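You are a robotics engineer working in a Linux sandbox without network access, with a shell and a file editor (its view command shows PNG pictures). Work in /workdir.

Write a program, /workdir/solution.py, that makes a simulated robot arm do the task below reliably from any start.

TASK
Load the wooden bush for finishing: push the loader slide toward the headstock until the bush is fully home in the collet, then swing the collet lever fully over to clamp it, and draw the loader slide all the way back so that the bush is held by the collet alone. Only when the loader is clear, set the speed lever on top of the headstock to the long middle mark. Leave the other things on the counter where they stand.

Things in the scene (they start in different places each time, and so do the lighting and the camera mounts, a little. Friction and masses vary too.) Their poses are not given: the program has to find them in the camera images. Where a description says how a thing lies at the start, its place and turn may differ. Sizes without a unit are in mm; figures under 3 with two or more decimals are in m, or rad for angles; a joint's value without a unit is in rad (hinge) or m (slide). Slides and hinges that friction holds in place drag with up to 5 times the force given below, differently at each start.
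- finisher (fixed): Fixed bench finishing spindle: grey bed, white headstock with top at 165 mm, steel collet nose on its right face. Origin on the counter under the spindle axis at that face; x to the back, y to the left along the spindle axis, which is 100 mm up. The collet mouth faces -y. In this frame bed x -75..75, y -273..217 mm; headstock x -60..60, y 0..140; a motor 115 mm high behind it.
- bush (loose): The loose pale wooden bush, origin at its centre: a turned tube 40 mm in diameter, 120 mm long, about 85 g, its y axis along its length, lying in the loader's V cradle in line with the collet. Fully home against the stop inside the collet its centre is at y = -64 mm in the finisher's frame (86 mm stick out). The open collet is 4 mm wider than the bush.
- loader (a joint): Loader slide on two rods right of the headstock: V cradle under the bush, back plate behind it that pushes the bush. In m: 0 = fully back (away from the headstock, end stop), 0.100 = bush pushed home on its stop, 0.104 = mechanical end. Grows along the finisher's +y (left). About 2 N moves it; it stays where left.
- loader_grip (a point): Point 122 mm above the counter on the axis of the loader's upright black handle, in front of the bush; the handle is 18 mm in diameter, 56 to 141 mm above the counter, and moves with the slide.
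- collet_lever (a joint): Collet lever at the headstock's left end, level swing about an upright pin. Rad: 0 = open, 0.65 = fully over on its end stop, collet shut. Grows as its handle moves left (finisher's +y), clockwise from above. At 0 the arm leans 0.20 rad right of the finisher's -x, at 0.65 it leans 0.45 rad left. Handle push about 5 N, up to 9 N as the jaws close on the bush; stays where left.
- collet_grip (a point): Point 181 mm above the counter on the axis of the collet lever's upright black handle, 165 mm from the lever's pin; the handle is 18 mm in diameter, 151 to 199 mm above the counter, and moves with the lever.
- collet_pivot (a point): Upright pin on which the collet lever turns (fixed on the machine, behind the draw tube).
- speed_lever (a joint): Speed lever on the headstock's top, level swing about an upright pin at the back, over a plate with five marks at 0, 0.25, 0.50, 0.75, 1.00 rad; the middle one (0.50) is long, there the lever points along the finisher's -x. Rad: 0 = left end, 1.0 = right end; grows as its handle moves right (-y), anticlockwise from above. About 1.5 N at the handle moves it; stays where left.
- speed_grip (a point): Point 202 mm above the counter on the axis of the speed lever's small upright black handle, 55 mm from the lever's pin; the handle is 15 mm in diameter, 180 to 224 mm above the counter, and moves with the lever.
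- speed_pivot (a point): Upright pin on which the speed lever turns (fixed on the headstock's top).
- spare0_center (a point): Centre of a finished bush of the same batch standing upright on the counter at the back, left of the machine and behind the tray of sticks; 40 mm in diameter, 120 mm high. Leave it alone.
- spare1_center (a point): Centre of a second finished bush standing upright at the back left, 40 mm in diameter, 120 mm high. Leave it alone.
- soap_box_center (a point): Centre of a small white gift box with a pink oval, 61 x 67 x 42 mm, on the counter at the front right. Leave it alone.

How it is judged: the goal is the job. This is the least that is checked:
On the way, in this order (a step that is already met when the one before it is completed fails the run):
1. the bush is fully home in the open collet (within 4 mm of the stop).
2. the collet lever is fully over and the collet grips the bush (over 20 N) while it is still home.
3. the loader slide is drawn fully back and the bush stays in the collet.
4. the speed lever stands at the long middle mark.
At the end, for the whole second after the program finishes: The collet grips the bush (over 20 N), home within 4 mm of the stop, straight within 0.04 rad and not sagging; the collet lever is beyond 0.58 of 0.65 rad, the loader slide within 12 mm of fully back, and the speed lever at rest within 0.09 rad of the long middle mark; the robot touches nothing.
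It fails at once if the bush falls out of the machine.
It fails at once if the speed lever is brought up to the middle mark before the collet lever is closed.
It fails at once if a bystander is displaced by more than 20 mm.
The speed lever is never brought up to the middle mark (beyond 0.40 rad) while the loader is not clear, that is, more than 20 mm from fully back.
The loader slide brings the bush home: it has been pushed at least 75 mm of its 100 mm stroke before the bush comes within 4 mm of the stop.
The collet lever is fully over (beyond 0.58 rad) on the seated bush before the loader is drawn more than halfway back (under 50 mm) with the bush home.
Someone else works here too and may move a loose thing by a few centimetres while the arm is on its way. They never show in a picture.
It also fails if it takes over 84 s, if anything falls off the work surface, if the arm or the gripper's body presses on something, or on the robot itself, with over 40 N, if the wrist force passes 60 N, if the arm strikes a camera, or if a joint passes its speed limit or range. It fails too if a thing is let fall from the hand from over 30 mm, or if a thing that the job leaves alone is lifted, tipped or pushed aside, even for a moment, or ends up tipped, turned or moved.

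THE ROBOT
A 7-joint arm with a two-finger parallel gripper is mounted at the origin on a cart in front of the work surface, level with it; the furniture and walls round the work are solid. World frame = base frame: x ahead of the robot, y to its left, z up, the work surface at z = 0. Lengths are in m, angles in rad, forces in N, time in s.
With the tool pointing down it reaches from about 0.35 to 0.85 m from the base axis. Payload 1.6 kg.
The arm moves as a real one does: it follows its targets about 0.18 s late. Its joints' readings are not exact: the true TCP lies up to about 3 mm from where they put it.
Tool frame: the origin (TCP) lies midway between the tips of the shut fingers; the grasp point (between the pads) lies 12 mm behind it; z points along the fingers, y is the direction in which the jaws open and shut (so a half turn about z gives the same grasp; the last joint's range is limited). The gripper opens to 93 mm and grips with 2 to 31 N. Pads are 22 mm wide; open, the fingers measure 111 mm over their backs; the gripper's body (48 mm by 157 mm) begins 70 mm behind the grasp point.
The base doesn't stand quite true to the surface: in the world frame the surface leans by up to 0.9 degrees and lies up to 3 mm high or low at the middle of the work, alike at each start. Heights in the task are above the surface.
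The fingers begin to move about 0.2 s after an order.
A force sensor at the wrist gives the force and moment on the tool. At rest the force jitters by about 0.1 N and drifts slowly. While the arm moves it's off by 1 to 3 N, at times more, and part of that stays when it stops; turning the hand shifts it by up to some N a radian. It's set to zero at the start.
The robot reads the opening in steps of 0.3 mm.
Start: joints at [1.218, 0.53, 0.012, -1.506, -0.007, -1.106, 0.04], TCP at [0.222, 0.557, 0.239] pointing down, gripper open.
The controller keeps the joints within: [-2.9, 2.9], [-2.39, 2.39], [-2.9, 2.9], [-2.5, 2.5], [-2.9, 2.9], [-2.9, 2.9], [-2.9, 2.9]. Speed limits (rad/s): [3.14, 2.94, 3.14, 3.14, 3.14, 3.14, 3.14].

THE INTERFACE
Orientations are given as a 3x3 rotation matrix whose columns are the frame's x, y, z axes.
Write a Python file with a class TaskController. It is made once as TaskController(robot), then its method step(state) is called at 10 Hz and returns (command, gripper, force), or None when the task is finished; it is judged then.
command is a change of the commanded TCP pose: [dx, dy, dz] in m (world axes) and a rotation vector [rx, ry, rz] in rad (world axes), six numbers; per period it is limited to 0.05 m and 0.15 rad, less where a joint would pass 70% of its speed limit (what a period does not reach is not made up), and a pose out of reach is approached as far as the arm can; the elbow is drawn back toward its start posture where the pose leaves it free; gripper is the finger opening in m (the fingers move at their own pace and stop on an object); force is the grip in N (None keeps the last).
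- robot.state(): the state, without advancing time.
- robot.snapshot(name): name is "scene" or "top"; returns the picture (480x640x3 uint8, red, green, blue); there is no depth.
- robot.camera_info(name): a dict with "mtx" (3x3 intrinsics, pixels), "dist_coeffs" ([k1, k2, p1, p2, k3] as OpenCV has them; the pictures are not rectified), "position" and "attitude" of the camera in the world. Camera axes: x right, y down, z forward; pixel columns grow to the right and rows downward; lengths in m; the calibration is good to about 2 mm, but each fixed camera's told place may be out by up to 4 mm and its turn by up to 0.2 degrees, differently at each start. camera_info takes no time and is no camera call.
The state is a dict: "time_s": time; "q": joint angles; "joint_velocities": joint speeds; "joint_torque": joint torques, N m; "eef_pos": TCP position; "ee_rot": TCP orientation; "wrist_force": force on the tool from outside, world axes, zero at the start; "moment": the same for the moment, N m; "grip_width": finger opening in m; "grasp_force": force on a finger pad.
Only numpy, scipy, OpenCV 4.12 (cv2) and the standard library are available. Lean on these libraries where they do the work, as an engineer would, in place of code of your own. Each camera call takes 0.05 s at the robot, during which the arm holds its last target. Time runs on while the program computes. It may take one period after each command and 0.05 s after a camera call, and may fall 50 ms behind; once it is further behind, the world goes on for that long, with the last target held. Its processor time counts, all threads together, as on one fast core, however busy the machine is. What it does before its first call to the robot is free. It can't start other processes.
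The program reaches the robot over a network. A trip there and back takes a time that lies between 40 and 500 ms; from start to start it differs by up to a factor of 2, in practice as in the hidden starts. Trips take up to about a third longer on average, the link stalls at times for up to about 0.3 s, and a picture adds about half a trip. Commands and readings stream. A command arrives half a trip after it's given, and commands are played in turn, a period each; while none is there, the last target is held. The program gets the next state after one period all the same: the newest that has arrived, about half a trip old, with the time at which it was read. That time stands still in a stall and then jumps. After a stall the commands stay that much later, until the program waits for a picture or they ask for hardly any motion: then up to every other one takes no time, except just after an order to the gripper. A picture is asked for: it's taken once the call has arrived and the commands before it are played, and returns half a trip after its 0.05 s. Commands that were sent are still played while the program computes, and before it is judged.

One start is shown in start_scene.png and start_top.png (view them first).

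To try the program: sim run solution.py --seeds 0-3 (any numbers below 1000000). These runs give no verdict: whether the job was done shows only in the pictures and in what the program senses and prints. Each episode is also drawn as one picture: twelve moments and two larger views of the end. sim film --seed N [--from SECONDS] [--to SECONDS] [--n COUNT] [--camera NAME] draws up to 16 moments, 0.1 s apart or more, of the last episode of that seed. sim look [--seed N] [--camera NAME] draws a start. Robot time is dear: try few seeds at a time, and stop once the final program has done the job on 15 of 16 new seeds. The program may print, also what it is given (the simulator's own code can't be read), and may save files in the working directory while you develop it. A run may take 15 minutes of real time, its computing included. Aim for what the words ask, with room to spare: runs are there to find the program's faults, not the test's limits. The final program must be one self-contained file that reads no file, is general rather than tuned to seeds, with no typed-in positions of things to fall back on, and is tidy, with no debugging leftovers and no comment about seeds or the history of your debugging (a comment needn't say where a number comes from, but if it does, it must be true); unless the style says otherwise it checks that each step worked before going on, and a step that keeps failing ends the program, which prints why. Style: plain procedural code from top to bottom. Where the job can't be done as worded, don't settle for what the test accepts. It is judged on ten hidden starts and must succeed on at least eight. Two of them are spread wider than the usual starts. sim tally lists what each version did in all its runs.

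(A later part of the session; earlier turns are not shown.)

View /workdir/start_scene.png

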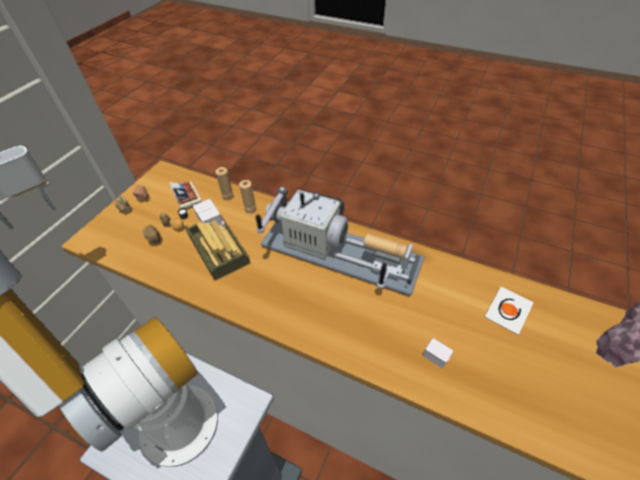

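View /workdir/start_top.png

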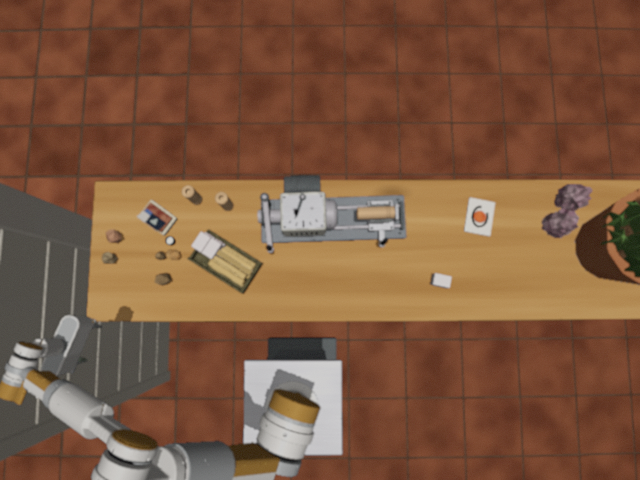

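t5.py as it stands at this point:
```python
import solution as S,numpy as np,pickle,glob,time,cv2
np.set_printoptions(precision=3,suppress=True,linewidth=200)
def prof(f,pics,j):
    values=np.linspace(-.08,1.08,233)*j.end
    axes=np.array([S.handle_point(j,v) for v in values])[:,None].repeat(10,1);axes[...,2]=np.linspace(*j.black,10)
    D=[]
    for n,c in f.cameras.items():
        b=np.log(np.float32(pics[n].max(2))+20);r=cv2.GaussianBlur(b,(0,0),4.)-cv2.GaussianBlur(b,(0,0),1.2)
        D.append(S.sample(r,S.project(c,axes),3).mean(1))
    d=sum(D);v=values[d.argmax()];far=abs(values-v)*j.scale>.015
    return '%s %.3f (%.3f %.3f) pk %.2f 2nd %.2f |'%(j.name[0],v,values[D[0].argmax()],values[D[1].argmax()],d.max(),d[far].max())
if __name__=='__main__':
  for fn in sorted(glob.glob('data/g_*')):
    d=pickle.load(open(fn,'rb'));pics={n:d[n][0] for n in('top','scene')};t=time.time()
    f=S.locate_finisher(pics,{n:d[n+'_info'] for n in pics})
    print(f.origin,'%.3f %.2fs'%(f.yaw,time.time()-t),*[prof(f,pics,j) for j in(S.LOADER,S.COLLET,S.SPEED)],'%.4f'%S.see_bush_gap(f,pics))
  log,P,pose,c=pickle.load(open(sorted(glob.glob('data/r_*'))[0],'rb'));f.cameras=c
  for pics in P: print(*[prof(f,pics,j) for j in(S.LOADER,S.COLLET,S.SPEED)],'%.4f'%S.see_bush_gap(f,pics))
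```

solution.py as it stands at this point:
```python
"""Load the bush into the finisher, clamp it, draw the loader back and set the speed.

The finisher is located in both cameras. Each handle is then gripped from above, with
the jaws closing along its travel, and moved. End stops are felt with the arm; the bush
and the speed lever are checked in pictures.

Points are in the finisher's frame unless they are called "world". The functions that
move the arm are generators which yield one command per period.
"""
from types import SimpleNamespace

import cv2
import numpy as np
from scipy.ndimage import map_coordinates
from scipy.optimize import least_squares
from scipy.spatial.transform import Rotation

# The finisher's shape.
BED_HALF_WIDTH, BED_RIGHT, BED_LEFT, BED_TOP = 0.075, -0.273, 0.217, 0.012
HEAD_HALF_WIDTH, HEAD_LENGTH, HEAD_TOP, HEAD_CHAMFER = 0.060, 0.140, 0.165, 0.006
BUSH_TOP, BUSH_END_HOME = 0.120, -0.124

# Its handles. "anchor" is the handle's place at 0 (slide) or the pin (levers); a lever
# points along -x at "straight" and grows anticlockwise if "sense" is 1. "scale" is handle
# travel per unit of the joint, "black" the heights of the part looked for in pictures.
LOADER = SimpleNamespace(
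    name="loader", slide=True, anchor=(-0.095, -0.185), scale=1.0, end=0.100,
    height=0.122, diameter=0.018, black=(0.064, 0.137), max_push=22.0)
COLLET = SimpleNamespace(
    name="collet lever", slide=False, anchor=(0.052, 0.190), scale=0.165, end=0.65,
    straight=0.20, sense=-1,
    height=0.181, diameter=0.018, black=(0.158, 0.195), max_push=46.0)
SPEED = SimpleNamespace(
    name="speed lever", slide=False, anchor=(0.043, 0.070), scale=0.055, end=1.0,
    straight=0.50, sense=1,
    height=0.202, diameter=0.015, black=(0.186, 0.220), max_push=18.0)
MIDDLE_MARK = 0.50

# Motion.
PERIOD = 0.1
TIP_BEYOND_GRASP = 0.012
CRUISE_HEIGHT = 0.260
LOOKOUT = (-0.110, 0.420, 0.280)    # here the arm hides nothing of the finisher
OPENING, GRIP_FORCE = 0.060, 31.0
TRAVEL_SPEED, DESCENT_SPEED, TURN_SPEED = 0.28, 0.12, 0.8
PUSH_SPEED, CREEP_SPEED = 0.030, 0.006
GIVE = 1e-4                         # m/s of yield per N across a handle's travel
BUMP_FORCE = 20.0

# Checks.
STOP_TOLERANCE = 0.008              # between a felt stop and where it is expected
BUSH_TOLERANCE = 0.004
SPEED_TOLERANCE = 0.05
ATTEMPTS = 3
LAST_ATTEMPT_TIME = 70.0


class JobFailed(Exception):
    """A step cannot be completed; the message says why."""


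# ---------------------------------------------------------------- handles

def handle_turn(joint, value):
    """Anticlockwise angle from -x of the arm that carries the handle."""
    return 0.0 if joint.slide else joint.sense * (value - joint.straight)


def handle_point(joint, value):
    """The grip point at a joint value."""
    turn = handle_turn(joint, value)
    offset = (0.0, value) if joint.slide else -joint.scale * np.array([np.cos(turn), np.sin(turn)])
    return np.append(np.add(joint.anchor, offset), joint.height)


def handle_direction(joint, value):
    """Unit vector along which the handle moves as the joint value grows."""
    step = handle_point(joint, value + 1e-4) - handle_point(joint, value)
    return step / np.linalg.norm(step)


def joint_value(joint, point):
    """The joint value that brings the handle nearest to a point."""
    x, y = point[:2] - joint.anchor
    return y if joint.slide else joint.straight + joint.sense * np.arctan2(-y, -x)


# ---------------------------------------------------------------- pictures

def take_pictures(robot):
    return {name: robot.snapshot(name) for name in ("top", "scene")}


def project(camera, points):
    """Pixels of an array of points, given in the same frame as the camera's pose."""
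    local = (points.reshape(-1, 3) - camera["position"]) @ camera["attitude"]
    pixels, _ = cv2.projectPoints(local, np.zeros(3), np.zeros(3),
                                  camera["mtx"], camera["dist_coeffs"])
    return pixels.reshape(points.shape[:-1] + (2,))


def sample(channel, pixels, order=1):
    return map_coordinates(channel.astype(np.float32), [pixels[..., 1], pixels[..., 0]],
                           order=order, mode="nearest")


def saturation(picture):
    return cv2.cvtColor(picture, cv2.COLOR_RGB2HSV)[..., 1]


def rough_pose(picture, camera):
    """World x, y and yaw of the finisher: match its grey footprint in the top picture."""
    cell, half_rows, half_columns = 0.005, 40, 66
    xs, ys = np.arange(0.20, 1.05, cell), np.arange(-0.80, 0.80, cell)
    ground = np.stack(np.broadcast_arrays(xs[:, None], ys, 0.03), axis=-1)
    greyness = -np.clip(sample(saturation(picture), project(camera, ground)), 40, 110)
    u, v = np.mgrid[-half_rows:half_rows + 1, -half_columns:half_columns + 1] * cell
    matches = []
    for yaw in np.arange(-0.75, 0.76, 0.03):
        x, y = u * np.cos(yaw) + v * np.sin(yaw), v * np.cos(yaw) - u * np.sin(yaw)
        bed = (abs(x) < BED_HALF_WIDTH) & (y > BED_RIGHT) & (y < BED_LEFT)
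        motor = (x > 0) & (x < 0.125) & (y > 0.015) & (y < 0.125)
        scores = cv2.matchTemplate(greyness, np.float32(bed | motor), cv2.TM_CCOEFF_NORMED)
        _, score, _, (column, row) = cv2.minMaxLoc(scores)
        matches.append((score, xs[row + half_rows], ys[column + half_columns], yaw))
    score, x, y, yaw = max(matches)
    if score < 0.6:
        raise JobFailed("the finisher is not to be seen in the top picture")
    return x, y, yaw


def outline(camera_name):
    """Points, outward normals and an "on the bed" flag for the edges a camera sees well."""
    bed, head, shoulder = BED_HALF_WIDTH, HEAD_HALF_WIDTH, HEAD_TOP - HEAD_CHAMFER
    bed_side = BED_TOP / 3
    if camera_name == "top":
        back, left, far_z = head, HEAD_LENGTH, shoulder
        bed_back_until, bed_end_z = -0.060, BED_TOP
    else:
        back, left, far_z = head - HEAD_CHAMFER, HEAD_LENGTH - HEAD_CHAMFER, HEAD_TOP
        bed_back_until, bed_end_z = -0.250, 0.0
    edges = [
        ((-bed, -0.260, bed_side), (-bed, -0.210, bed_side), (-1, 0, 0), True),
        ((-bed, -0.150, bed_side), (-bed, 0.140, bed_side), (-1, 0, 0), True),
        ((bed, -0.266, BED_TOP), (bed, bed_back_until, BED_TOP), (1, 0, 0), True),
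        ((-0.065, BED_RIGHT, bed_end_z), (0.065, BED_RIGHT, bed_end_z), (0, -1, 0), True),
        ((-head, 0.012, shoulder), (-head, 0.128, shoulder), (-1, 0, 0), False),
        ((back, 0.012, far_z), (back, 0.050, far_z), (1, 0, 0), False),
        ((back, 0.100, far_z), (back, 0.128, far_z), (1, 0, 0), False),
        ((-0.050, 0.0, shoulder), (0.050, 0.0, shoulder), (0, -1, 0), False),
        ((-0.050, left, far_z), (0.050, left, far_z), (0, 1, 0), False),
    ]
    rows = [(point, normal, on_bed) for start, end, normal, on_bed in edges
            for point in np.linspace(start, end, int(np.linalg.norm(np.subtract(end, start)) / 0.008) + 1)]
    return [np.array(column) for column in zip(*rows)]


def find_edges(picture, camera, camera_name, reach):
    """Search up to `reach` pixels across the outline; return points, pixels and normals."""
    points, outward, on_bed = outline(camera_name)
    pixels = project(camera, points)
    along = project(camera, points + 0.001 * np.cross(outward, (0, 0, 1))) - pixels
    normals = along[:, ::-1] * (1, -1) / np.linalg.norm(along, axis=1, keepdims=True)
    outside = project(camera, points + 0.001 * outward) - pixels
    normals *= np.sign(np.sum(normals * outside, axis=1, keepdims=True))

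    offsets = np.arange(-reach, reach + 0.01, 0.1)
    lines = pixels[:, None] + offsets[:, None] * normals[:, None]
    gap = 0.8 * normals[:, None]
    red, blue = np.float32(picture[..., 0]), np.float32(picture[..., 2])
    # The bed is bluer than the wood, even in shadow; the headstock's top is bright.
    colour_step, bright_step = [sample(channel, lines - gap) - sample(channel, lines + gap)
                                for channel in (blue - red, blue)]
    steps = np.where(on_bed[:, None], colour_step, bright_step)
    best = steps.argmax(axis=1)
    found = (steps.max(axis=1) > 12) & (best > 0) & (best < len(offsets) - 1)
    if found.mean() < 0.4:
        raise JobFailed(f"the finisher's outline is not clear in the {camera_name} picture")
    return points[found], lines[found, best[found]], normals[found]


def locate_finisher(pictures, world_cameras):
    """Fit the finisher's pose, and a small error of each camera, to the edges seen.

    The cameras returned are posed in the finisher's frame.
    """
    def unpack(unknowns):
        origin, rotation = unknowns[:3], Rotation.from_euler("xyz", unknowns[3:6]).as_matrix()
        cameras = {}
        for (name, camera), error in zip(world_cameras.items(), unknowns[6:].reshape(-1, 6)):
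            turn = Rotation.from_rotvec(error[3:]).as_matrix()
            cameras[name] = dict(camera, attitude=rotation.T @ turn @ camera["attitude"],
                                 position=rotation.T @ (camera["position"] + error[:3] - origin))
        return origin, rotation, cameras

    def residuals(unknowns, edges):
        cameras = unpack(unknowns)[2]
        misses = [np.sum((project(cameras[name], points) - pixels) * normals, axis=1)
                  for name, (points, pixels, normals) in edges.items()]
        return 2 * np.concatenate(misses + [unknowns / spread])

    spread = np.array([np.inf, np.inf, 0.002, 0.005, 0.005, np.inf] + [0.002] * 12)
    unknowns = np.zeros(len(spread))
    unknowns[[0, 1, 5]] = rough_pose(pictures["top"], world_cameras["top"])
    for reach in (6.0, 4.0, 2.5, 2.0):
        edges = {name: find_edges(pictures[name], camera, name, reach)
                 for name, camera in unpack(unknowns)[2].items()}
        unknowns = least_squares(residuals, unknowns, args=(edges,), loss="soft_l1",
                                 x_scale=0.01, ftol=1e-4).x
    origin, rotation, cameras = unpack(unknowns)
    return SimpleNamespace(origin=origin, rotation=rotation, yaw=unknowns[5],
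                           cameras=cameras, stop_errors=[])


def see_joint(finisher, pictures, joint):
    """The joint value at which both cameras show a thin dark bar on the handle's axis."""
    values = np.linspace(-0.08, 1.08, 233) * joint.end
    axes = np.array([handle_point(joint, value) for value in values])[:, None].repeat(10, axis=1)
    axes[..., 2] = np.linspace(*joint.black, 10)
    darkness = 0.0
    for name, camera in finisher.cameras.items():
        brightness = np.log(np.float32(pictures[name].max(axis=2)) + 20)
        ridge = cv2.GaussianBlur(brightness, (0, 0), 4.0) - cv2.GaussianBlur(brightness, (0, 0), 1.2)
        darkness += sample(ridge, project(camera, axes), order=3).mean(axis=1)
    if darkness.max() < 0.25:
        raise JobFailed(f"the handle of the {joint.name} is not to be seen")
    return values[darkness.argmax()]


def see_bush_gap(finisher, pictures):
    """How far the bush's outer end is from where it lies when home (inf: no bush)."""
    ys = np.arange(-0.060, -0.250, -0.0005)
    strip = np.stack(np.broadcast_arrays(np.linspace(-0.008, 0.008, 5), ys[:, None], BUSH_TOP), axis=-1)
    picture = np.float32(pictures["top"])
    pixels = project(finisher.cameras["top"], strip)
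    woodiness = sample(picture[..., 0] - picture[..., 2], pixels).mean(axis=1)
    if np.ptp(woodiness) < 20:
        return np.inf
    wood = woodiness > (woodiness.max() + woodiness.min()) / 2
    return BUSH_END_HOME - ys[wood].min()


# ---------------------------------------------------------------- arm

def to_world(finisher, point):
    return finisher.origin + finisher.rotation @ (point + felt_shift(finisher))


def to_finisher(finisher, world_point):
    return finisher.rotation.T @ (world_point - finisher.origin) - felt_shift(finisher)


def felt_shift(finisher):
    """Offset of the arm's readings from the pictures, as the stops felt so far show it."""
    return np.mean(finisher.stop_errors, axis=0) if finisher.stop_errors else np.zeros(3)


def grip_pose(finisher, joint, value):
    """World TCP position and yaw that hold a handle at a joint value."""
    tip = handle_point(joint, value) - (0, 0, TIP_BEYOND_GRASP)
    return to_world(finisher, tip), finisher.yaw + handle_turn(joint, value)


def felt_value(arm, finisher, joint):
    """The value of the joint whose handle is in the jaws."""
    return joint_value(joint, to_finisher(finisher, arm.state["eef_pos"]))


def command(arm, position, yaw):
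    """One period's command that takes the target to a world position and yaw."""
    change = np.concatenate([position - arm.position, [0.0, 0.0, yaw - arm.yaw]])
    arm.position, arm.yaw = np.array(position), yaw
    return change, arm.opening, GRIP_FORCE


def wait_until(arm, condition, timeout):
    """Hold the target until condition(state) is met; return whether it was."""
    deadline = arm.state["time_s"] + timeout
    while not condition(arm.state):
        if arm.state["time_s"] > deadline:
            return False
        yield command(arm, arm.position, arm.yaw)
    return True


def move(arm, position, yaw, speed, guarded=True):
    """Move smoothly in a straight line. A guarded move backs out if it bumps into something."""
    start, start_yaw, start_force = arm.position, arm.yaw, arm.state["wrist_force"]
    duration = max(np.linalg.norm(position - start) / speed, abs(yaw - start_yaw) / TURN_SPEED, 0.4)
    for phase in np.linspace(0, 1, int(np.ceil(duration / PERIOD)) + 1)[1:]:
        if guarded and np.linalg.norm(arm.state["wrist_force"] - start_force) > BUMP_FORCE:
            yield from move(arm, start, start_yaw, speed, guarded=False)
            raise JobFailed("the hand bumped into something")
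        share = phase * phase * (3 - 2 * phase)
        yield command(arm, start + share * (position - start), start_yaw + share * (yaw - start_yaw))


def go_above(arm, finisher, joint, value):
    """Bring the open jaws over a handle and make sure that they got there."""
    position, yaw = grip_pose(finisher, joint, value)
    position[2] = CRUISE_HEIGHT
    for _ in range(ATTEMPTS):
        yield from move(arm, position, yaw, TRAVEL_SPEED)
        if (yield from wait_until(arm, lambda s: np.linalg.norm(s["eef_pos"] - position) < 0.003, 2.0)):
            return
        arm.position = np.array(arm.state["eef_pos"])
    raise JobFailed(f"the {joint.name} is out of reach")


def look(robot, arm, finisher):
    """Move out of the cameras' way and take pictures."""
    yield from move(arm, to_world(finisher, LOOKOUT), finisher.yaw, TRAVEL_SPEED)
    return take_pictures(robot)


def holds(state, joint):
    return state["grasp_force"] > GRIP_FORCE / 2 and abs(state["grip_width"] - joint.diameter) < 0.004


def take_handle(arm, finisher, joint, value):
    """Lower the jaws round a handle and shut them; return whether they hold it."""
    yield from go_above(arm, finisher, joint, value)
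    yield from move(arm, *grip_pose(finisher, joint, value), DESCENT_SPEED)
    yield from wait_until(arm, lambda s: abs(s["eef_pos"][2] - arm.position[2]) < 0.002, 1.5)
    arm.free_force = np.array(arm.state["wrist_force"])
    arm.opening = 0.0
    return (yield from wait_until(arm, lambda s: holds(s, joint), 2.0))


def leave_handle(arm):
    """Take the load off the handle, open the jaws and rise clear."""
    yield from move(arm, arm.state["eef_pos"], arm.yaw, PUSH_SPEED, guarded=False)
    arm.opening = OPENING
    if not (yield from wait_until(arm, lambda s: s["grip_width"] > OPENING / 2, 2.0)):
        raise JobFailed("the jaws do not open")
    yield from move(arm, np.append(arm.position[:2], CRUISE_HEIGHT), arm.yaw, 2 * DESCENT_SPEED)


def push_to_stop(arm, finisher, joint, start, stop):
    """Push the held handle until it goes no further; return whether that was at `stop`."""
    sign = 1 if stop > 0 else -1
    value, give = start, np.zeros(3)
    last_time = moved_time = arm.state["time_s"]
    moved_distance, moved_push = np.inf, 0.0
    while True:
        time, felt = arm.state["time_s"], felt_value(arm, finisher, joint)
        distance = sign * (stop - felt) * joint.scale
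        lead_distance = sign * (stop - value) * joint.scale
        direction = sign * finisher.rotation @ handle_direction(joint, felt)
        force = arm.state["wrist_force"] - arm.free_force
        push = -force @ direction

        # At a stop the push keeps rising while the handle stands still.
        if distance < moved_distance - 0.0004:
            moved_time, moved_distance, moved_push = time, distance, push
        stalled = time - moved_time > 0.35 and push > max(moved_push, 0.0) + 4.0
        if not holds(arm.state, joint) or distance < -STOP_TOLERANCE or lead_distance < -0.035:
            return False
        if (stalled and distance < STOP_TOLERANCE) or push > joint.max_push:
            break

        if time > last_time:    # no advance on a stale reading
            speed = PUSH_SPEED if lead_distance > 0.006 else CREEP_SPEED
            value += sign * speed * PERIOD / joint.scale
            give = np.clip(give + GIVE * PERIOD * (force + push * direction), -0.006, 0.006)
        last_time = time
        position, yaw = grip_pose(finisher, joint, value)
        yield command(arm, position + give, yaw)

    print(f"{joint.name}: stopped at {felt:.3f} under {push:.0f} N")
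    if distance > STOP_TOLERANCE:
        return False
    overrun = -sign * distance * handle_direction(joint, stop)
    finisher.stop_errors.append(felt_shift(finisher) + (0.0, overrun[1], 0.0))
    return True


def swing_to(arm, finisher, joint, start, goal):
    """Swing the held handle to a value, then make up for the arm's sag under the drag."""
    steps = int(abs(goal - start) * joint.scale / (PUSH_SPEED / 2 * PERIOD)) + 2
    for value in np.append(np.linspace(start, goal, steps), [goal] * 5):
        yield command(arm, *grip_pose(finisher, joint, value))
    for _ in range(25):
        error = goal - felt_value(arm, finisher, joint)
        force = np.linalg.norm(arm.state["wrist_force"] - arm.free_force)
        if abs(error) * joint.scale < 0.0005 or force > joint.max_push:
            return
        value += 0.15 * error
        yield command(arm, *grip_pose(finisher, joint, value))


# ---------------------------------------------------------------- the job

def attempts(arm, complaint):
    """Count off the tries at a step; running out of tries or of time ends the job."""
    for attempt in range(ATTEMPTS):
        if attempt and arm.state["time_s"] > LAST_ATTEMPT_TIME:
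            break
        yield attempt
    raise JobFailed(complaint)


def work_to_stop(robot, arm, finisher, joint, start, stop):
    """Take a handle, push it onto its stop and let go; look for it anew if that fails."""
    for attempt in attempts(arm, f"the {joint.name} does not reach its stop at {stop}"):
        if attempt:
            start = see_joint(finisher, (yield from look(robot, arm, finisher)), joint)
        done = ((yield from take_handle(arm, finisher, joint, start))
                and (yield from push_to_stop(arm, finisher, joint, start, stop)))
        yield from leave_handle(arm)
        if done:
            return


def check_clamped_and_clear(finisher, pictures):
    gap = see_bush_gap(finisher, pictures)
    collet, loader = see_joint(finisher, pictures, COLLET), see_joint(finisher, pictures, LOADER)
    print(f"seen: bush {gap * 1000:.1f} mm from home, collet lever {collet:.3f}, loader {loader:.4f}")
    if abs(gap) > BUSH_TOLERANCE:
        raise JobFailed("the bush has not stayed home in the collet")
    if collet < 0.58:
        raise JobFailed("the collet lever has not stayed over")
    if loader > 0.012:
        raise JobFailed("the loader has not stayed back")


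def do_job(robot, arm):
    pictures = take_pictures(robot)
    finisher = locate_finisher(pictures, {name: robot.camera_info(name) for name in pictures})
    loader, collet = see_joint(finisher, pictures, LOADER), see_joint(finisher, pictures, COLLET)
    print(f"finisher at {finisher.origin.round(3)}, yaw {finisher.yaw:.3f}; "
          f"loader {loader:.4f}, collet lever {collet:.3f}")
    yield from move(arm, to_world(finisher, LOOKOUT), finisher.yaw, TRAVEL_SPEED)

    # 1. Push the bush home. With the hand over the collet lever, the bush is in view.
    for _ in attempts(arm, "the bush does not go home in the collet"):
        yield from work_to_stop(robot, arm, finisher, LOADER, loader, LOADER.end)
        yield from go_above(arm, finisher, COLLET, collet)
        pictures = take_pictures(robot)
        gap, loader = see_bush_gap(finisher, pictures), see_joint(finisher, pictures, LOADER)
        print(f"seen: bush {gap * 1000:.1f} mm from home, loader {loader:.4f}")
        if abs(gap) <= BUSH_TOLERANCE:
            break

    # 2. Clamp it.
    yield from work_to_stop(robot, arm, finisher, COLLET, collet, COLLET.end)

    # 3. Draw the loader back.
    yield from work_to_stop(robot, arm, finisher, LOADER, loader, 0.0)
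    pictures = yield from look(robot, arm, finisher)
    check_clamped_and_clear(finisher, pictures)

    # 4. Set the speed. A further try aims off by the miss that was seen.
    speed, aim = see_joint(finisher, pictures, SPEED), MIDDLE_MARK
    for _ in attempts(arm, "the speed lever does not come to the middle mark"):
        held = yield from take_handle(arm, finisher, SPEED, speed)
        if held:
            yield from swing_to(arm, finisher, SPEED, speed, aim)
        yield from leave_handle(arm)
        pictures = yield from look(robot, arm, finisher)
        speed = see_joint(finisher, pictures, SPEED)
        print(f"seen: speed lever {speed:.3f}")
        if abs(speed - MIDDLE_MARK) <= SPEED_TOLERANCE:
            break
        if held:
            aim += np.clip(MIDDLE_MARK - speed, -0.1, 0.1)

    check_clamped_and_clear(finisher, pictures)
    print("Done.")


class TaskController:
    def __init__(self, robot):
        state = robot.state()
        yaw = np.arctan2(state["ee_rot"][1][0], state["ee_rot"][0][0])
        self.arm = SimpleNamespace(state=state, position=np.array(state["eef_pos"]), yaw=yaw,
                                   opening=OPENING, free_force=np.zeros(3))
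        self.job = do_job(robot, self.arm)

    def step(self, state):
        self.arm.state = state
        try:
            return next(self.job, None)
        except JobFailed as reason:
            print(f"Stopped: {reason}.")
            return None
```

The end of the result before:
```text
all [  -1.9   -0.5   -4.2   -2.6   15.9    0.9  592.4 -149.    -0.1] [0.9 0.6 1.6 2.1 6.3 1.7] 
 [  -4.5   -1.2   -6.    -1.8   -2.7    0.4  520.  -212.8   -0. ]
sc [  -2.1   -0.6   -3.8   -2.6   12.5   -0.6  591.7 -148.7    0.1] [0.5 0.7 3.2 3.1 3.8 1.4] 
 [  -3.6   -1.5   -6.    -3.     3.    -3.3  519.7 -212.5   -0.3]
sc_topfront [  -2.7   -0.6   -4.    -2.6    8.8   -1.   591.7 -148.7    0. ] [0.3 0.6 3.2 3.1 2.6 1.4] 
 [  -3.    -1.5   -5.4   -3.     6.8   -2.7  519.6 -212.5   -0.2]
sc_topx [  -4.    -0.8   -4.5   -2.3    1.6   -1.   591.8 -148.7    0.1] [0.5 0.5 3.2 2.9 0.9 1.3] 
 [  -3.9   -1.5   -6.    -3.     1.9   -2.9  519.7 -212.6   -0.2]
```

```bash
cd /workdir; python3 - <<'E'
s=open('solution.py').read()
a=s.index("def outline");b=s.index("    rows = [(point")
s=s[:a]+'''def outline(camera_name):
    """Points, outward normals and an "on the bed" flag for the edges a camera sees well.

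    Chamfers of the headstock that face a camera are left out: they change with the light.
    """
    bed, bed_side = BED_HALF_WIDTH, BED_TOP / 3
    if camera_name == "top":
        inset, head_z, bed_back_until, bed_end_z = HEAD_CHAMFER / 3, HEAD_TOP - HEAD_CHAMFER, -0.060, BED_TOP
    else:
        inset, head_z, bed_back_until, bed_end_z = HEAD_CHAMFER, HEAD_TOP, -0.250, 0.0
    back, left = HEAD_HALF_WIDTH - inset, HEAD_LENGTH - inset
    edges = [
        ((-bed, -0.260, bed_side), (-bed, -0.210, bed_side), (-1, 0, 0), True),
        ((-bed, -0.150, bed_side), (-bed, 0.140, bed_side), (-1, 0, 0), True),
        ((bed, -0.266, BED_TOP), (bed, bed_back_until, BED_TOP), (1, 0, 0), True),
        ((-0.065, BED_RIGHT, bed_end_z), (0.065, BED_RIGHT, bed_end_z), (0, -1, 0), True),
        ((back, 0.012, head_z), (back, 0.050, head_z), (1, 0, 0), False),
        ((back, 0.100, head_z), (back, 0.128, head_z), (1, 0, 0), False),
        ((-0.050, left, head_z), (0.050, left, head_z), (0, 1, 0), False),
    ]
    if camera_name == "top":
        edges.append(((-0.050, inset, head_z), (0.050, inset, head_z), (0, -1, 0), False))
'''+s[b:]
a=s.index("    ys = np.arange(-0.060, -0.250");b=s.index("\n\n# ---------------------------------------------------------------- arm")
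s=s[:a]+'''    ys = np.arange(-0.060, -0.200, -0.0005)
    strip = np.stack(np.broadcast_arrays(np.linspace(-0.008, 0.008, 5), ys[:, None], BUSH_TOP), axis=-1)
    pixels = project(finisher.cameras["top"], strip)
    red, blue = [sample(pictures["top"][..., channel], pixels).mean(axis=1) for channel in (0, 2)]
    # The colour ratio tells wood from steel in any shadow; the sharpest drop places the end.
    wood = red > 1.3 * blue
    if not wood[0] or wood[-1]:
        return np.inf
    near_end = abs(ys - ys[wood.argmin()]) < 0.006
    drop = -gaussian_filter1d(red - blue, 4, order=1)
    return BUSH_END_HOME - ys[near_end][drop[near_end].argmax()]
'''+s[b:]
s=s.replace("import map_coordinates","import gaussian_filter1d, map_coordinates").replace("(inf: no bush)","(inf: nowhere near)")
a=s.index("def saturation");b=s.index("def rough_pose");s=s[:a]+s[b:]
s=s.replace("    greyness = -np.clip(sample(saturation(picture),","    saturation = cv2.cvtColor(picture, cv2.COLOR_RGB2HSV)[..., 1]\n    greyness = -np.clip(sample(saturation,")
open('solution.py','w').write(s)
E
python3 t5.py; cat > t8.py <<'E'
import solution as S,numpy as np,pickle,glob,cv2
np.set_printoptions(precision=1,suppress=True,linewidth=200)
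R=[]
for fn in sorted(glob.glob('data/g_*')):
    d=pickle.load(open(fn,'rb'));pics={n:d[n][0] for n in('top','scene')};f=S.locate_finisher(pics,{n:d[n+'_info'] for n in pics});r=[]
    for j in(S.LOADER,S.COLLET,S.SPEED):
        p=S.handle_point(j,S.see_joint(f,pics,j));o=np.arange(-.008,.008,.0004)
        g=np.stack(np.meshgrid(p[0]+o,p[1]+o,np.linspace(*j.black,10),indexing='ij'),-1);s=0
        for n,c in f.cameras.items():
            b=np.log(np.float32(pics[n].max(2))+20);s=s+S.sample(cv2.GaussianBlur(b,(0,0),4.)-cv2.GaussianBlur(b,(0,0),1.2),S.project(c,g),3).mean(2)
        r+=list((g[np.unravel_index(s.argmax(),s.shape)][0]-p)[:2]*1e3)
    R.append(r+list(f.rotation[2,:2]*1e3))
print(np.array(R),np.mean(R,0))
E
python3 t8.py
```

```text
[ 0.643 -0.062  0.002] 0.097 0.14s l -0.000 (0.000 -0.000) pk 1.19 2nd 0.04 | c 0.078 (0.088 0.075) pk 1.22 2nd 0.07 | s 0.050 (0.065 0.035) pk 1.04 2nd 0.09 | inf
[ 0.531 -0.145  0.001] -0.161 0.13s l -0.001 (-0.002 -0.001) pk 1.06 2nd -0.05 | c 0.072 (0.065 0.078) pk 1.09 2nd 0.27 | s 0.270 (0.290 0.220) pk 1.03 2nd 0.07 | inf
[ 0.587 -0.137  0.   ] -0.002 0.13s l -0.000 (0.000 -0.000) pk 1.21 2nd -0.05 | c 0.104 (0.098 0.107) pk 1.09 2nd 0.03 | s 0.070 (0.080 0.040) pk 1.02 2nd 0.08 | inf
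[ 0.595 -0.145  0.   ] -0.138 0.13s l -0.002 (-0.003 -0.001) pk 1.24 2nd -0.03 | c 0.029 (0.029 0.033) pk 1.19 2nd 0.13 | s 0.205 (0.225 0.175) pk 1.12 2nd 0.08 | inf
[ 0.568 -0.168 -0.   ] -0.139 0.13s l -0.000 (0.000 -0.000) pk 1.08 2nd -0.04 | c 0.127 (0.124 0.133) pk 1.11 2nd -0.00 | s 0.150 (0.165 0.115) pk 0.97 2nd 0.06 | inf
[ 0.632 -0.159 -0.   ] -0.085 0.13s l -0.001 (-0.001 -0.001) pk 1.27 2nd 0.10 | c 0.007 (0.010 0.007) pk 1.14 2nd 0.04 | s 0.245 (0.265 0.225) pk 0.94 2nd 0.07 | inf
[ 0.605 -0.169  0.001] -0.058 0.13s l -0.000 (-0.001 -0.000) pk 0.76 2nd -0.00 | c 0.104 (0.101 0.107) pk 0.84 2nd -0.00 | s 0.060 (0.090 0.015) pk 0.71 2nd 0.05 | inf
[ 0.622 -0.135  0.   ] -0.100 0.13s l -0.001 (-0.001 -0.001) pk 1.06 2nd 0.07 | c 0.111 (0.114 0.107) pk 1.04 2nd 0.22 | s 0.145 (0.155 0.130) pk 0.98 2nd 0.10 | inf
[ 0.629 -0.124  0.001] 0.046 0.14s l -0.000 (-0.001 -0.000) pk 1.20 2nd 0.10 | c 0.003 (0.000 0.003) pk 1.14 2nd 0.15 | s 0.120 (0.150 0.080) pk 0.92 2nd 0.06 | inf
[ 0.581 -0.152  0.   ] 0.051 0.13s l -0.001 (-0.002 0.000) pk 0.99 2nd -0.03 | c 0.013 (0.016 0.013) pk 0.93 2nd -0.00 | s 0.135 (0.155 0.110) pk 0.92 2nd 0.02 | inf
[ 0.587 -0.177  0.   ] -0.123 0.13s l -0.001 (-0.001 -0.001) pk 0.82 2nd 0.13 | c 0.065 (0.065 0.065) pk 0.79 2nd 0.08 | s 0.230 (0.245 0.205) pk 0.76 2nd 0.06 | inf
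[ 0.52  -0.212  0.   ] -0.155 0.13s l -0.001 (-0.002 -0.000) pk 1.10 2nd 0.10 | c 0.133 (0.127 0.140) pk 1.18 2nd 0.11 | s 0.185 (0.215 0.135) pk 1.05 2nd 0.13 | inf
l -0.001 (-0.002 -0.000) pk 1.10 2nd -0.04 | c 0.068 (0.062 0.075) pk 1.24 2nd 0.29 | s 0.265 (0.280 0.230) pk 1.17 2nd 0.05 | inf
l 0.000 (0.050 -0.000) pk 0.38 2nd 0.02 | c 0.068 (0.065 0.075) pk 1.23 2nd 0.29 | s 0.265 (0.280 0.230) pk 1.18 2nd 0.05 | inf
l 0.098 (0.097 0.099) pk 1.09 2nd -0.02 | c 0.065 (0.449 0.075) pk 0.50 2nd 0.18 | s 0.265 (0.280 0.230) pk 1.18 2nd 0.05 | -0.0015
l 0.097 (0.094 0.099) pk 0.49 2nd 0.22 | c 0.631 (0.631 0.624) pk 1.19 2nd 0.57 | s 0.265 (0.280 0.230) pk 1.17 2nd -0.01 | inf
l -0.001 (-0.002 -0.000) pk 1.11 2nd -0.04 | c 0.631 (0.634 0.621) pk 1.18 2nd 0.57 | s 0.245 (0.265 0.230) pk 0.57 2nd 0.08 | 0.0020
l -0.001 (-0.002 -0.000) pk 1.12 2nd -0.04 | c 0.631 (0.631 0.624) pk 1.19 2nd 0.56 | s 0.525 (0.540 0.495) pk 1.10 2nd 0.04 | 0.0020
[[-2.4  0.8 -4.  -2.  -4.4 -0.4 -0.2  1.4]
 [-2.4  0.  -3.6 -2.8 -3.6 -0.4  0.9 -0.4]
 [-2.   0.4 -4.  -2.4 -4.   0.   2.6 -0.8]
 [-3.2 -0.4 -4.8 -2.8 -4.4 -1.2  1.8 -1.4]
 [-1.6  0.4 -3.2 -2.  -4.  -0.4  1.  -0.7]
 [-2.8  0.  -4.4 -2.4 -5.2 -0.8  1.7 -0.3]
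 [-2.8  0.4 -5.2 -2.8 -5.2 -0.4  2.9 -1.1]
 [-2.   0.4 -4.4 -2.4 -4.4 -0.4  2.4  1.9]
 [-2.4  0.4 -5.6 -2.4 -6.  -0.8  1.9 -0.3]
 [-2.8  0.8 -4.  -1.6 -4.8 -0.4  2.7 -1.5]
 [-1.6  0.4 -3.6 -2.  -4.8 -0.4  2.4  2.5]
 [-2.4  0.  -4.4 -2.  -4.8 -0.8  0.8 -3. ]] [-2.4  0.3 -4.3 -2.3 -4.6 -0.5  1.7 -0.3]
```

```bash
cd /workdir; sed -i 's/anchor=(-0.095, -0.185)/anchor=(-0.0975, -0.185)/; s/anchor=(0.052, 0.190)/anchor=(0.048, 0.189)/; s/anchor=(0.043, 0.070)/anchor=(0.0385, 0.070)/' solution.py; python3 t5.py | head -12;python3 t8.py | tail -1; cat > mk.sh <<'E'
cat solution.py > dbg.py; cat >> dbg.py <<'X'

import pickle, time as _t
LOG=[];PICS=[];FIN=[]
_tp,_lf,_st,_sw=take_pictures,locate_finisher,TaskController.step,swing_to
def take_pictures(r):
    p=_tp(r);PICS.append(p);return p
def locate_finisher(*a):
    f=_lf(*a);FIN.append(f);return f
def swing_to(arm,f,j,a,b):
    yield from _sw(arm,f,j,a,b)
    print('felt speed %.3f from %.3f'%(felt_value(arm,f,j),a),'stop errs',np.round(np.array(f.stop_errors)[:,1]*1e3,1),'t',arm.state['time_s'])
def step(s,st):
    LOG.append(dict(st,p=s.arm.position.copy(),w=s.arm.opening))
    c=_st(s,st)
    if c is None: pickle.dump((LOG,PICS,FIN[0]),open('data/d_%d.pkl'%_t.time_ns(),'wb'))
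    return c
TaskController.step=step
X
E
sh mk.sh; sim run dbg.py --seeds 1-4
```

```text
[ 0.643 -0.062  0.002] 0.097 0.14s l 0.000 (0.002 -0.000) pk 1.22 2nd 0.01 | c 0.072 (0.085 0.065) pk 1.37 2nd 0.20 | s 0.055 (0.040 0.090) pk 1.25 2nd 0.07 | inf
[ 0.531 -0.145  0.001] -0.161 0.12s l -0.001 (-0.001 -0.001) pk 1.14 2nd -0.03 | c 0.062 (0.062 0.059) pk 1.27 2nd 0.28 | s 0.285 (0.275 0.295) pk 1.22 2nd 0.02 | inf
[ 0.587 -0.137  0.   ] -0.002 0.13s l 0.000 (0.002 -0.001) pk 1.24 2nd -0.01 | c 0.094 (0.098 0.094) pk 1.27 2nd 0.01 | s 0.075 (0.060 0.105) pk 1.19 2nd 0.05 | inf
[ 0.595 -0.145  0.   ] -0.138 0.12s l -0.002 (-0.001 -0.002) pk 1.32 2nd -0.04 | c 0.023 (0.026 0.016) pk 1.47 2nd 0.11 | s 0.230 (0.215 0.250) pk 1.30 2nd 0.07 | inf
[ 0.568 -0.168 -0.   ] -0.139 0.13s l 0.000 (0.002 -0.001) pk 1.11 2nd -0.04 | c 0.120 (0.120 0.117) pk 1.25 2nd -0.00 | s 0.160 (0.150 0.185) pk 1.15 2nd 0.02 | inf
[ 0.632 -0.159 -0.   ] -0.085 0.13s l -0.001 (0.001 -0.001) pk 1.35 2nd 0.09 | c 0.000 (0.007 -0.006) pk 1.35 2nd 0.01 | s 0.260 (0.245 0.280) pk 1.19 2nd 0.06 | inf
[ 0.605 -0.169  0.001] -0.058 0.13s l -0.000 (0.001 -0.001) pk 0.80 2nd -0.05 | c 0.098 (0.101 0.094) pk 1.00 2nd -0.00 | s 0.070 (0.065 0.075) pk 0.92 2nd 0.04 | inf
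[ 0.622 -0.135  0.   ] -0.100 0.13s l -0.000 (0.001 -0.001) pk 1.09 2nd 0.06 | c 0.104 (0.111 0.094) pk 1.23 2nd 0.20 | s 0.155 (0.135 0.205) pk 1.16 2nd 0.08 | inf
[ 0.629 -0.124  0.001] 0.046 0.13s l 0.000 (0.001 -0.000) pk 1.25 2nd 0.05 | c 0.000 (0.000 -0.003) pk 1.34 2nd 0.15 | s 0.130 (0.135 0.130) pk 1.18 2nd 0.05 | inf
[ 0.581 -0.152  0.   ] 0.051 0.13s l 0.000 (0.000 -0.000) pk 1.06 2nd -0.06 | c 0.010 (0.013 0.007) pk 1.11 2nd 0.10 | s 0.140 (0.135 0.155) pk 1.12 2nd 0.00 | inf
[ 0.587 -0.177  0.   ] -0.123 0.13s l -0.000 (0.001 -0.001) pk 0.84 2nd 0.11 | c 0.059 (0.065 0.052) pk 0.88 2nd 0.06 | s 0.235 (0.215 0.265) pk 0.94 2nd 0.03 | inf
[ 0.52  -0.212  0.   ] -0.155 0.13s l -0.001 (0.000 -0.001) pk 1.17 2nd 0.08 | c 0.127 (0.130 0.127) pk 1.47 2nd 0.11 | s 0.195 (0.190 0.205) pk 1.30 2nd 0.11 | inf
 [ 0.   0.  -0.4  0.   0.   0.   0.8 -3. ]] [ 0.2 -0.1 -0.4 -0.3 -0.1  0.   1.7 -0.3]
seed 1: ran (46.11 s, 0.27 s of it while the program computed)
  peaks (forces smoothed over 0.04 s; joint_speed as a share of its limit): {'wrist_N': 15.19, 'joint_speed': 0.4}
  printed:
    finisher at [ 0.643 -0.062  0.001], yaw 0.098; loader 0.0000, collet lever 0.072
    loader: stopped at 0.097 under 13 N
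    seen: bush -1.0 mm from home, loader 0.0995
    collet lever: stopped at 0.666 under 12 N
    loader: stopped at -0.001 under 11 N
    seen: bush 1.5 mm from home, collet lever 0.634, loader 0.0000
    felt speed 0.491 from 0.055 stop errs [-2.7 -0.3 -3. ] t 41.5917
    seen: speed lever 0.505
    seen: bush 1.0 mm from home, collet lever 0.637, loader 0.0000
    Done.
seed 2: ran (47.23 s, 0.27 s of it while the program computed)
  peaks (forces smoothed over 0.04 s; joint_speed as a share of its limit): {'wrist_N': 21.6, 'joint_speed': 0.42}
  printed:
    finisher at [ 0.595 -0.145  0.   ], yaw -0.138; loader -0.0025, collet lever 0.023
    loader: stopped at 0.094 under 15 N
    seen: bush -1.0 mm from home, loader 0.0980
    collet lever: stopped at 0.661 under 10 N
    loader: stopped at -0.001 under 8 N
    seen: bush 1.0 mm from home, collet lever 0.624, loader -0.0020
    felt speed 0.493 from 0.230 stop errs [-5.6 -3.9 -5.9] t 42.7083
    seen: speed lever 0.530
    seen: bush 1.0 mm from home, collet lever 0.624, loader -0.0025
    Done.
seed 3: ran (46.28 s, 0.29 s of it while the program computed)
  peaks (forces smoothed over 0.04 s; joint_speed as a share of its limit): {'wrist_N': 17.47, 'joint_speed': 0.43}
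  printed:
    finisher at [ 0.587 -0.137  0.   ], yaw -0.002; loader 0.0000, collet lever 0.094
    loader: stopped at 0.100 under 14 N
    seen: bush -1.5 mm from home, loader 0.0995
    collet lever: stopped at 0.661 under 11 N
    loader: stopped at -0.001 under 12 N
    seen: bush 0.0 mm from home, collet lever 0.631, loader 0.0000
    felt speed 0.493 from 0.070 stop errs [ 0.   1.7 -0.3] t 41.8917
    seen: speed lever 0.505
    seen: bush -0.5 mm from home, collet lever 0.631, loader 0.0000
    Done.
seed 4: ran (47.09 s, 0.28 s of it while the program computed)
  peaks (forces smoothed over 0.04 s; joint_speed as a share of its limit): {'wrist_N': 25.32, 'joint_speed': 0.43}
  printed:
    finisher at [ 0.568 -0.168 -0.   ], yaw -0.140; loader 0.0000, collet lever 0.120
    loader: stopped at 0.099 under 20 N
    seen: bush -1.5 mm from home, loader 0.1000
    collet lever: stopped at 0.666 under 12 N
    loader: stopped at -0.002 under 13 N
    seen: bush -1.0 mm from home, collet lever 0.634, loader 0.0000
    felt speed 0.497 from 0.160 stop errs [-1.3  1.2 -1.6] t 42.6667
    seen: speed lever 0.505
    seen: bush -1.0 mm from home, collet lever 0.634, loader 0.0000
    Done.
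seed 1 drawn, picture: /workdir/pics/film_17_1.png
seed 2 drawn, picture: /workdir/pics/film_17_2.png
seed 3 drawn, picture: /workdir/pics/film_17_3.png
seed 4 drawn, picture: /workdir/pics/film_17_4.png
4 run
```

```bash
cd /workdir; cat > an.py <<'E'
import solution as S,numpy as np,pickle,glob,cv2,sys
np.set_printoptions(precision=1,suppress=True,linewidth=200)
N=int(sys.argv[1]);rows=[];T=[]
for fn in sorted(glob.glob('data/d_*'))[-N:]:
    L,P,f=pickle.load(open(fn,'rb'));pics=P[-1];r=[]
    for j,v in((S.LOADER,0),(S.COLLET,.65),(S.SPEED,.5)):
        p=S.handle_point(j,v);o=np.arange(-.008,.008,.0004)
        g=np.stack(np.meshgrid(p[0]+o,p[1]+o,np.linspace(*j.black,10),indexing='ij'),-1);s=0
        for n,c in f.cameras.items():
            b=np.log(np.float32(pics[n].max(2))+20);s=s+S.sample(cv2.GaussianBlur(b,(0,0),4.)-cv2.GaussianBlur(b,(0,0),1.2),S.project(c,g),3).mean(2)
        r+=list((g[np.unravel_index(s.argmax(),s.shape)][0]-p)[:2]*1e3)
    F=np.array([l['ee_rot'].T@l['wrist_force'] for l in L]);M=np.array([l['ee_rot'].T@l['moment'] for l in L]);G=np.array([l['grasp_force']>15 for l in L])
    e=np.flatnonzero(np.diff(G.astype(int))).reshape(-1,2)
    rad=[np.polyfit(F[a-4:b,1],M[a-4:b,2],1)[0]*1e3 for a,b in e]
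    print(f.origin*1e3,'2D',np.array(r),'pad offset',np.array(rad),'drag',np.array([np.median(abs(F[a:b,1])) for a,b in e]),'free peak %.1f'%np.linalg.norm(F[np.array([l['grip_width']>.04 for l in L])],axis=1).max())
    im=np.full((200,1500,3),255,np.uint8);t=np.array([l['time_s'] for l in L])*30
    for k,c in enumerate([(0,0,255),(0,160,0),(255,0,0)]):cv2.polylines(im,[np.c_[t,100-F[:,k]*4].astype(np.int32)],0,c)
    cv2.line(im,(0,0),(1500,0),0,2);rows.append(im)
    u,v=S.project(f.cameras['top'],np.array([0,0,.1])).astype(int)
    T.append(cv2.resize(pics['top'][v-45:v+55,u-100:u+90,::-1],None,fx=2.4,fy=2.4,interpolation=cv2.INTER_CUBIC))
cv2.imwrite('f.png',np.vstack(rows[:8]));cv2.imwrite('o.png',np.vstack([np.hstack(T[i:i+4]) for i in range(0,len(T)//4*4,4)]))
E
python3 an.py 4
```

View /workdir/f.png

View /workdir/pics/film_17_2.png

```text
[ 587.  -136.7    0.3] 2D [ 0.4  0.   0.  -2.8 -0.8 -0.4] pad offset [ -1.7 -27.1  -2.   -0.7] drag [7.1 5.7 6.3 4.1] free peak 4.3
[ 567.6 -168.2   -0.3] 2D [ 0.8  0.   0.  -2.4 -0.4 -0.4] pad offset [  1.5 -24.5   0.7  -0.5] drag [6.9 4.2 7.8 2.3] free peak 4.1
[643.1 -61.7   1.5] 2D [ 0.4  0.   0.  -2.  -0.4 -0.4] pad offset [ -1.6 -27.7  -0.6 -20.4] drag [5.9 4.9 6.1 5.5] free peak 3.5
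[ 595.1 -144.5    0.5] 2D [-0.4 -2.4  0.  -3.6 -0.8 -2. ] pad offset [  1.5 -21.9  -1.5   6.3] drag [3.  4.9 2.  3.6] free peak 4.5
```

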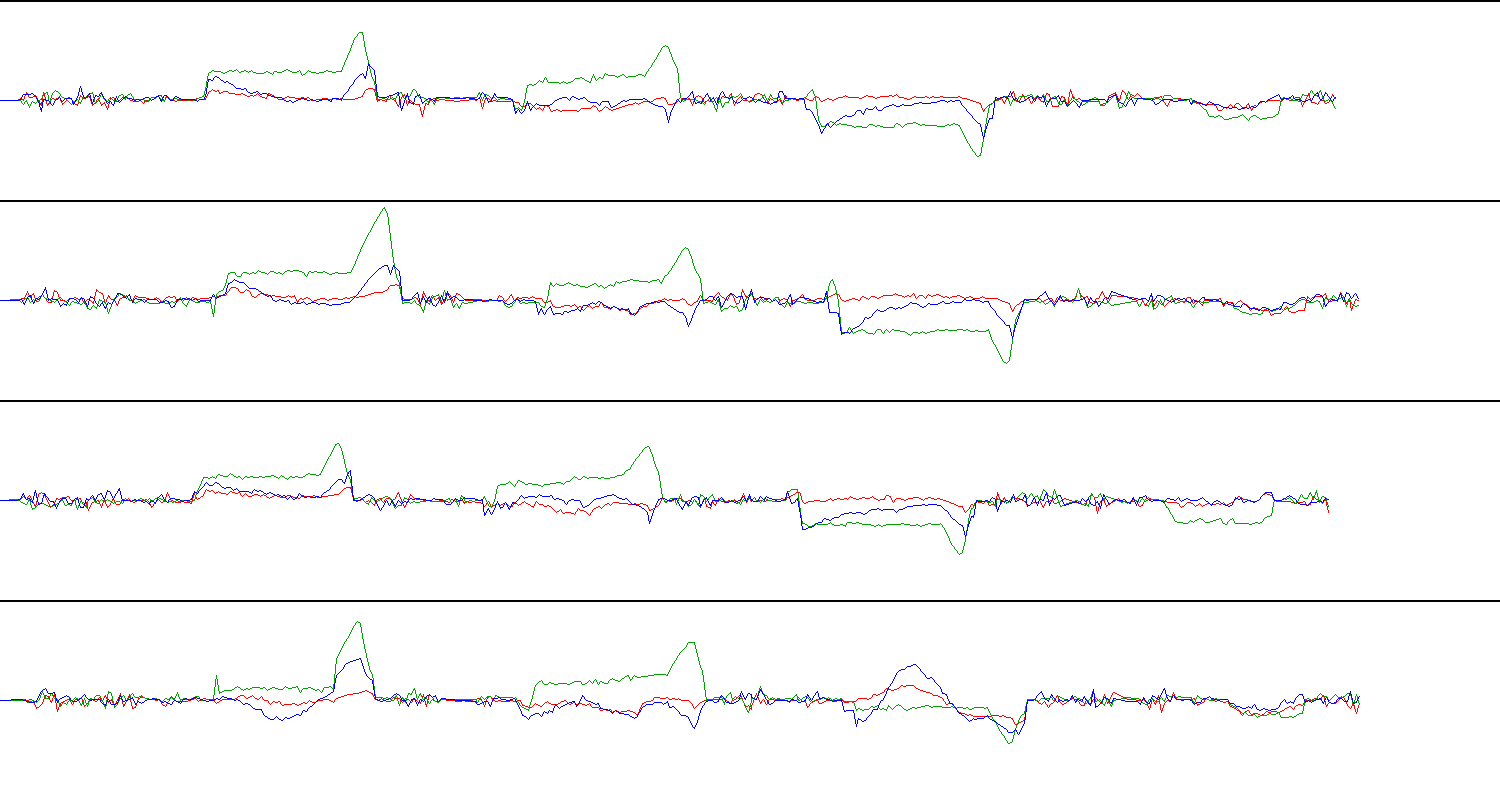

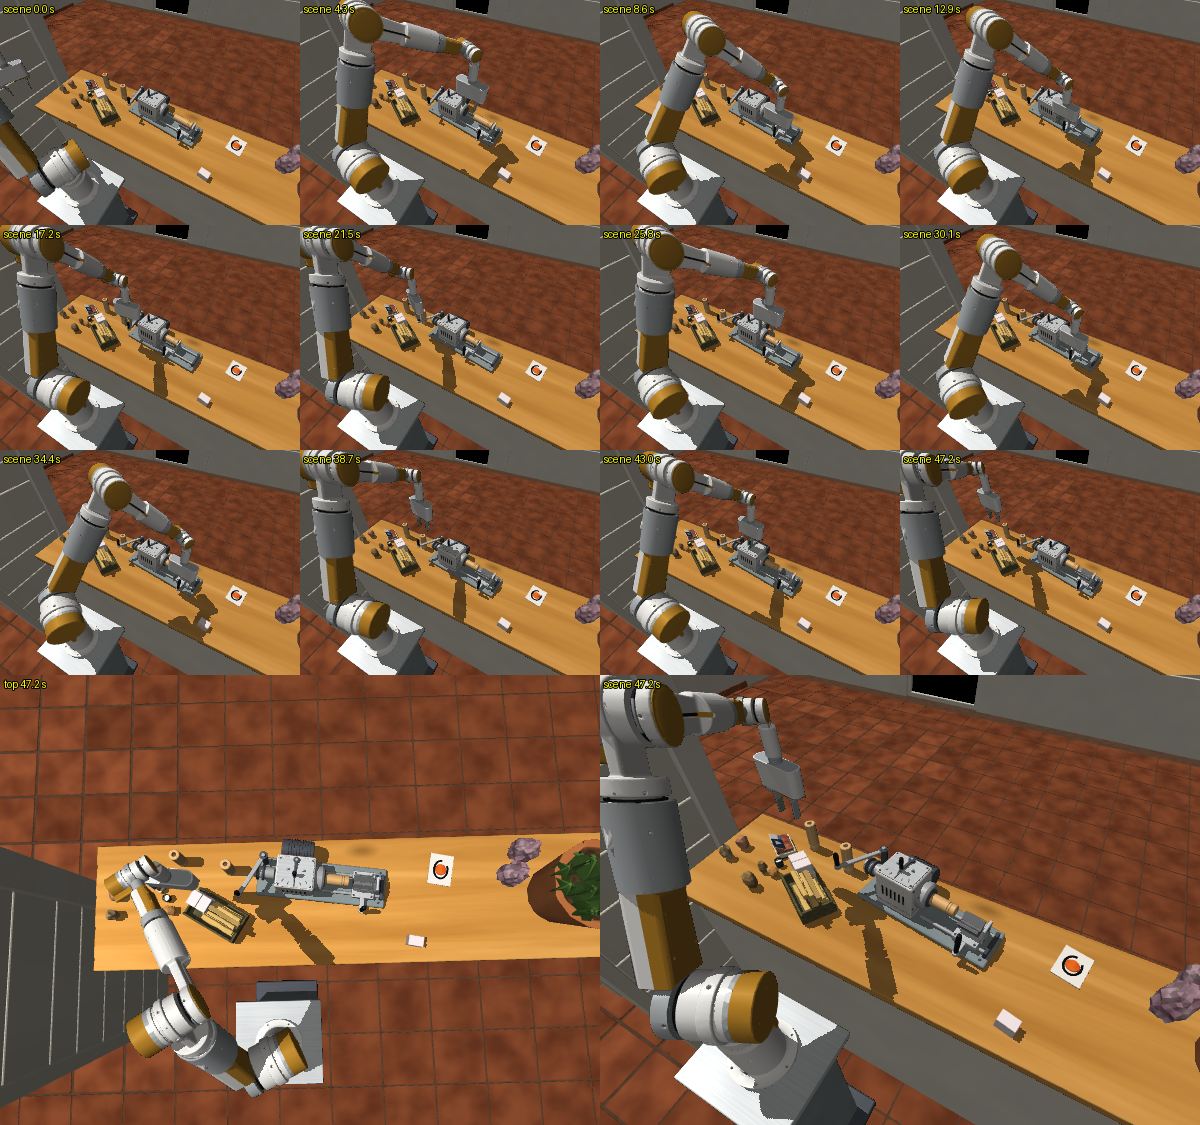

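```bash
cd /workdir; python3 - <<'E'
s=open('solution.py').read()
def r(a,b):
    global s
    assert a in s,a
    s=s.replace(a,b)
r('''"black" the heights of the part looked for in pictures.''','''"black" the heights of the part looked for in pictures.
# A stop is accepted up to "shortfall" of handle travel before its expected place.''')
r("black=(0.064, 0.137), max_push=22.0","black=(0.064, 0.137), max_push=22.0, shortfall=0.012")
r("black=(0.158, 0.195), max_push=46.0","black=(0.158, 0.195), max_push=46.0, shortfall=0.007")
r("STOP_TOLERANCE = 0.008              # between a felt stop and where it is expected\n","MAX_OVERRUN = 0.014                 # of a handle beyond its expected stop\nMAX_LEAD = 0.035                    # of the arm's target beyond that stop\n")
r("distance < -STOP_TOLERANCE or lead_distance < -0.035","distance < -MAX_OVERRUN or lead_distance < -MAX_LEAD")
r("STOP_TOLERANCE","joint.shortfall")
r('''    wood = red > 1.3 * blue
    if not wood[0] or wood[-1]:
        return np.inf
    near_end = abs(ys - ys[wood.argmin()]) < 0.006
''','''    ratio = red / (blue + 1)
    wood, steel = np.median(ratio[ys > -0.100]), np.median(ratio[ys < -0.170])
    if wood < 1.15 * steel:
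        return np.inf
    near_end = abs(ys - ys[ratio > (wood + steel) / 2].min()) < 0.006
''')
r('''    for value in np.append(np.linspace(start, goal, steps), [goal] * 5):
        yield command(arm, *grip_pose(finisher, joint, value))
''','''    for value in np.linspace(start, goal, steps):
        yield command(arm, *grip_pose(finisher, joint, value))
    arrival = arm.state["time_s"] + 0.5
    yield from wait_until(arm, lambda s: s["time_s"] >= arrival, 1.0)
    value = goal
''')
open('solution.py','w').write(s)
E
cat > t9.py <<'E'
import solution as S,numpy as np,pickle,glob
for fn in sorted(glob.glob('data/d_*')):
    L,P,f=pickle.load(open(fn,'rb'));print([round(S.see_bush_gap(f,p)*1e3,1) for p in P])
for fn in sorted(glob.glob('data/g_*')):
    d=pickle.load(open(fn,'rb'));pics={n:d[n][0] for n in('top','scene')};f=S.locate_finisher(pics,{n:d[n+'_info'] for n in pics})
    o=[]
    for y in(-.16,-.07):
        px=S.project(f.cameras['top'],np.array([[x,y,.12] for x in np.linspace(-.008,.008,5)]));o.append(S.sample(pics['top'][...,0],px).mean()/S.sample(pics['top'][...,2],px).mean())
    print(np.round(o,2),S.see_bush_gap(f,pics))
E
python3 t9.py; sh mk.sh; cp dbg.py fault.py; cat >> fault.py <<'E'
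_th,_sw2=take_handle,swing_to;N={}
def take_handle(arm,f,j,v):
    N[j.name]=N.get(j.name,0)+1
    if j is LOADER and N[j.name]==1: v=v+.06
    ok=yield from _th(arm,f,j,v);print('take',j.name,ok,arm.state['time_s']);return ok
def swing_to(arm,f,j,a,b):
    yield from _sw2(arm,f,j,a,b+(.08 if N[j.name]==1 else .08))
E
sim run fault.py --seeds 5
```

```text
[inf, np.float64(-1.5), np.float64(0.0), np.float64(-0.5)]
[inf, np.float64(-1.5), np.float64(-1.0), np.float64(-1.0)]
[inf, np.float64(-1.0), np.float64(1.5), np.float64(1.0)]
[inf, np.float64(-1.0), np.float64(1.0), np.float64(1.0)]
[1.65 0.98] inf
[1.54 0.97] inf
[1.51 0.97] inf
[1.58 0.96] inf
[1.43 0.95] inf
[1.43 0.99] inf
[1.54 0.97] inf
[1.57 0.97] inf
[1.6  0.96] inf
[1.41 1.02] inf
[1.57 0.99] inf
[1.57 0.93] inf
seed 5: ran (64.36 s, 0.32 s of it while the program computed)
  peaks (forces smoothed over 0.04 s; joint_speed as a share of its limit): {'wrist_N': 15.83, 'joint_speed': 0.38}
  printed:
    finisher at [ 0.632 -0.159 -0.   ], yaw -0.085; loader -0.0010, collet lever 0.000
    take loader False 8.2667
    take loader True 16.975
    loader: stopped at 0.098 under 12 N
    seen: bush -0.5 mm from home, loader 0.0990
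    take collet lever True 27.0333
    collet lever: stopped at 0.655 under 12 N
    take loader True 37.1917
    loader: stopped at -0.001 under 13 N
    seen: bush 2.5 mm from home, collet lever 0.634, loader -0.0010
    take speed lever True 50.425
    felt speed 0.575 from 0.265 stop errs [-2.5 -1.7 -2.7] t 52.3333
    seen: speed lever 0.595
    take speed lever True 58.7167
    felt speed 0.488 from 0.595 stop errs [-2.5 -1.7 -2.7] t 59.9083
    seen: speed lever 0.500
    seen: bush 2.5 mm from home, collet lever 0.634, loader -0.0010
    Done.
seed 5 drawn, picture: /workdir/pics/film_18_5.png
1 run
```

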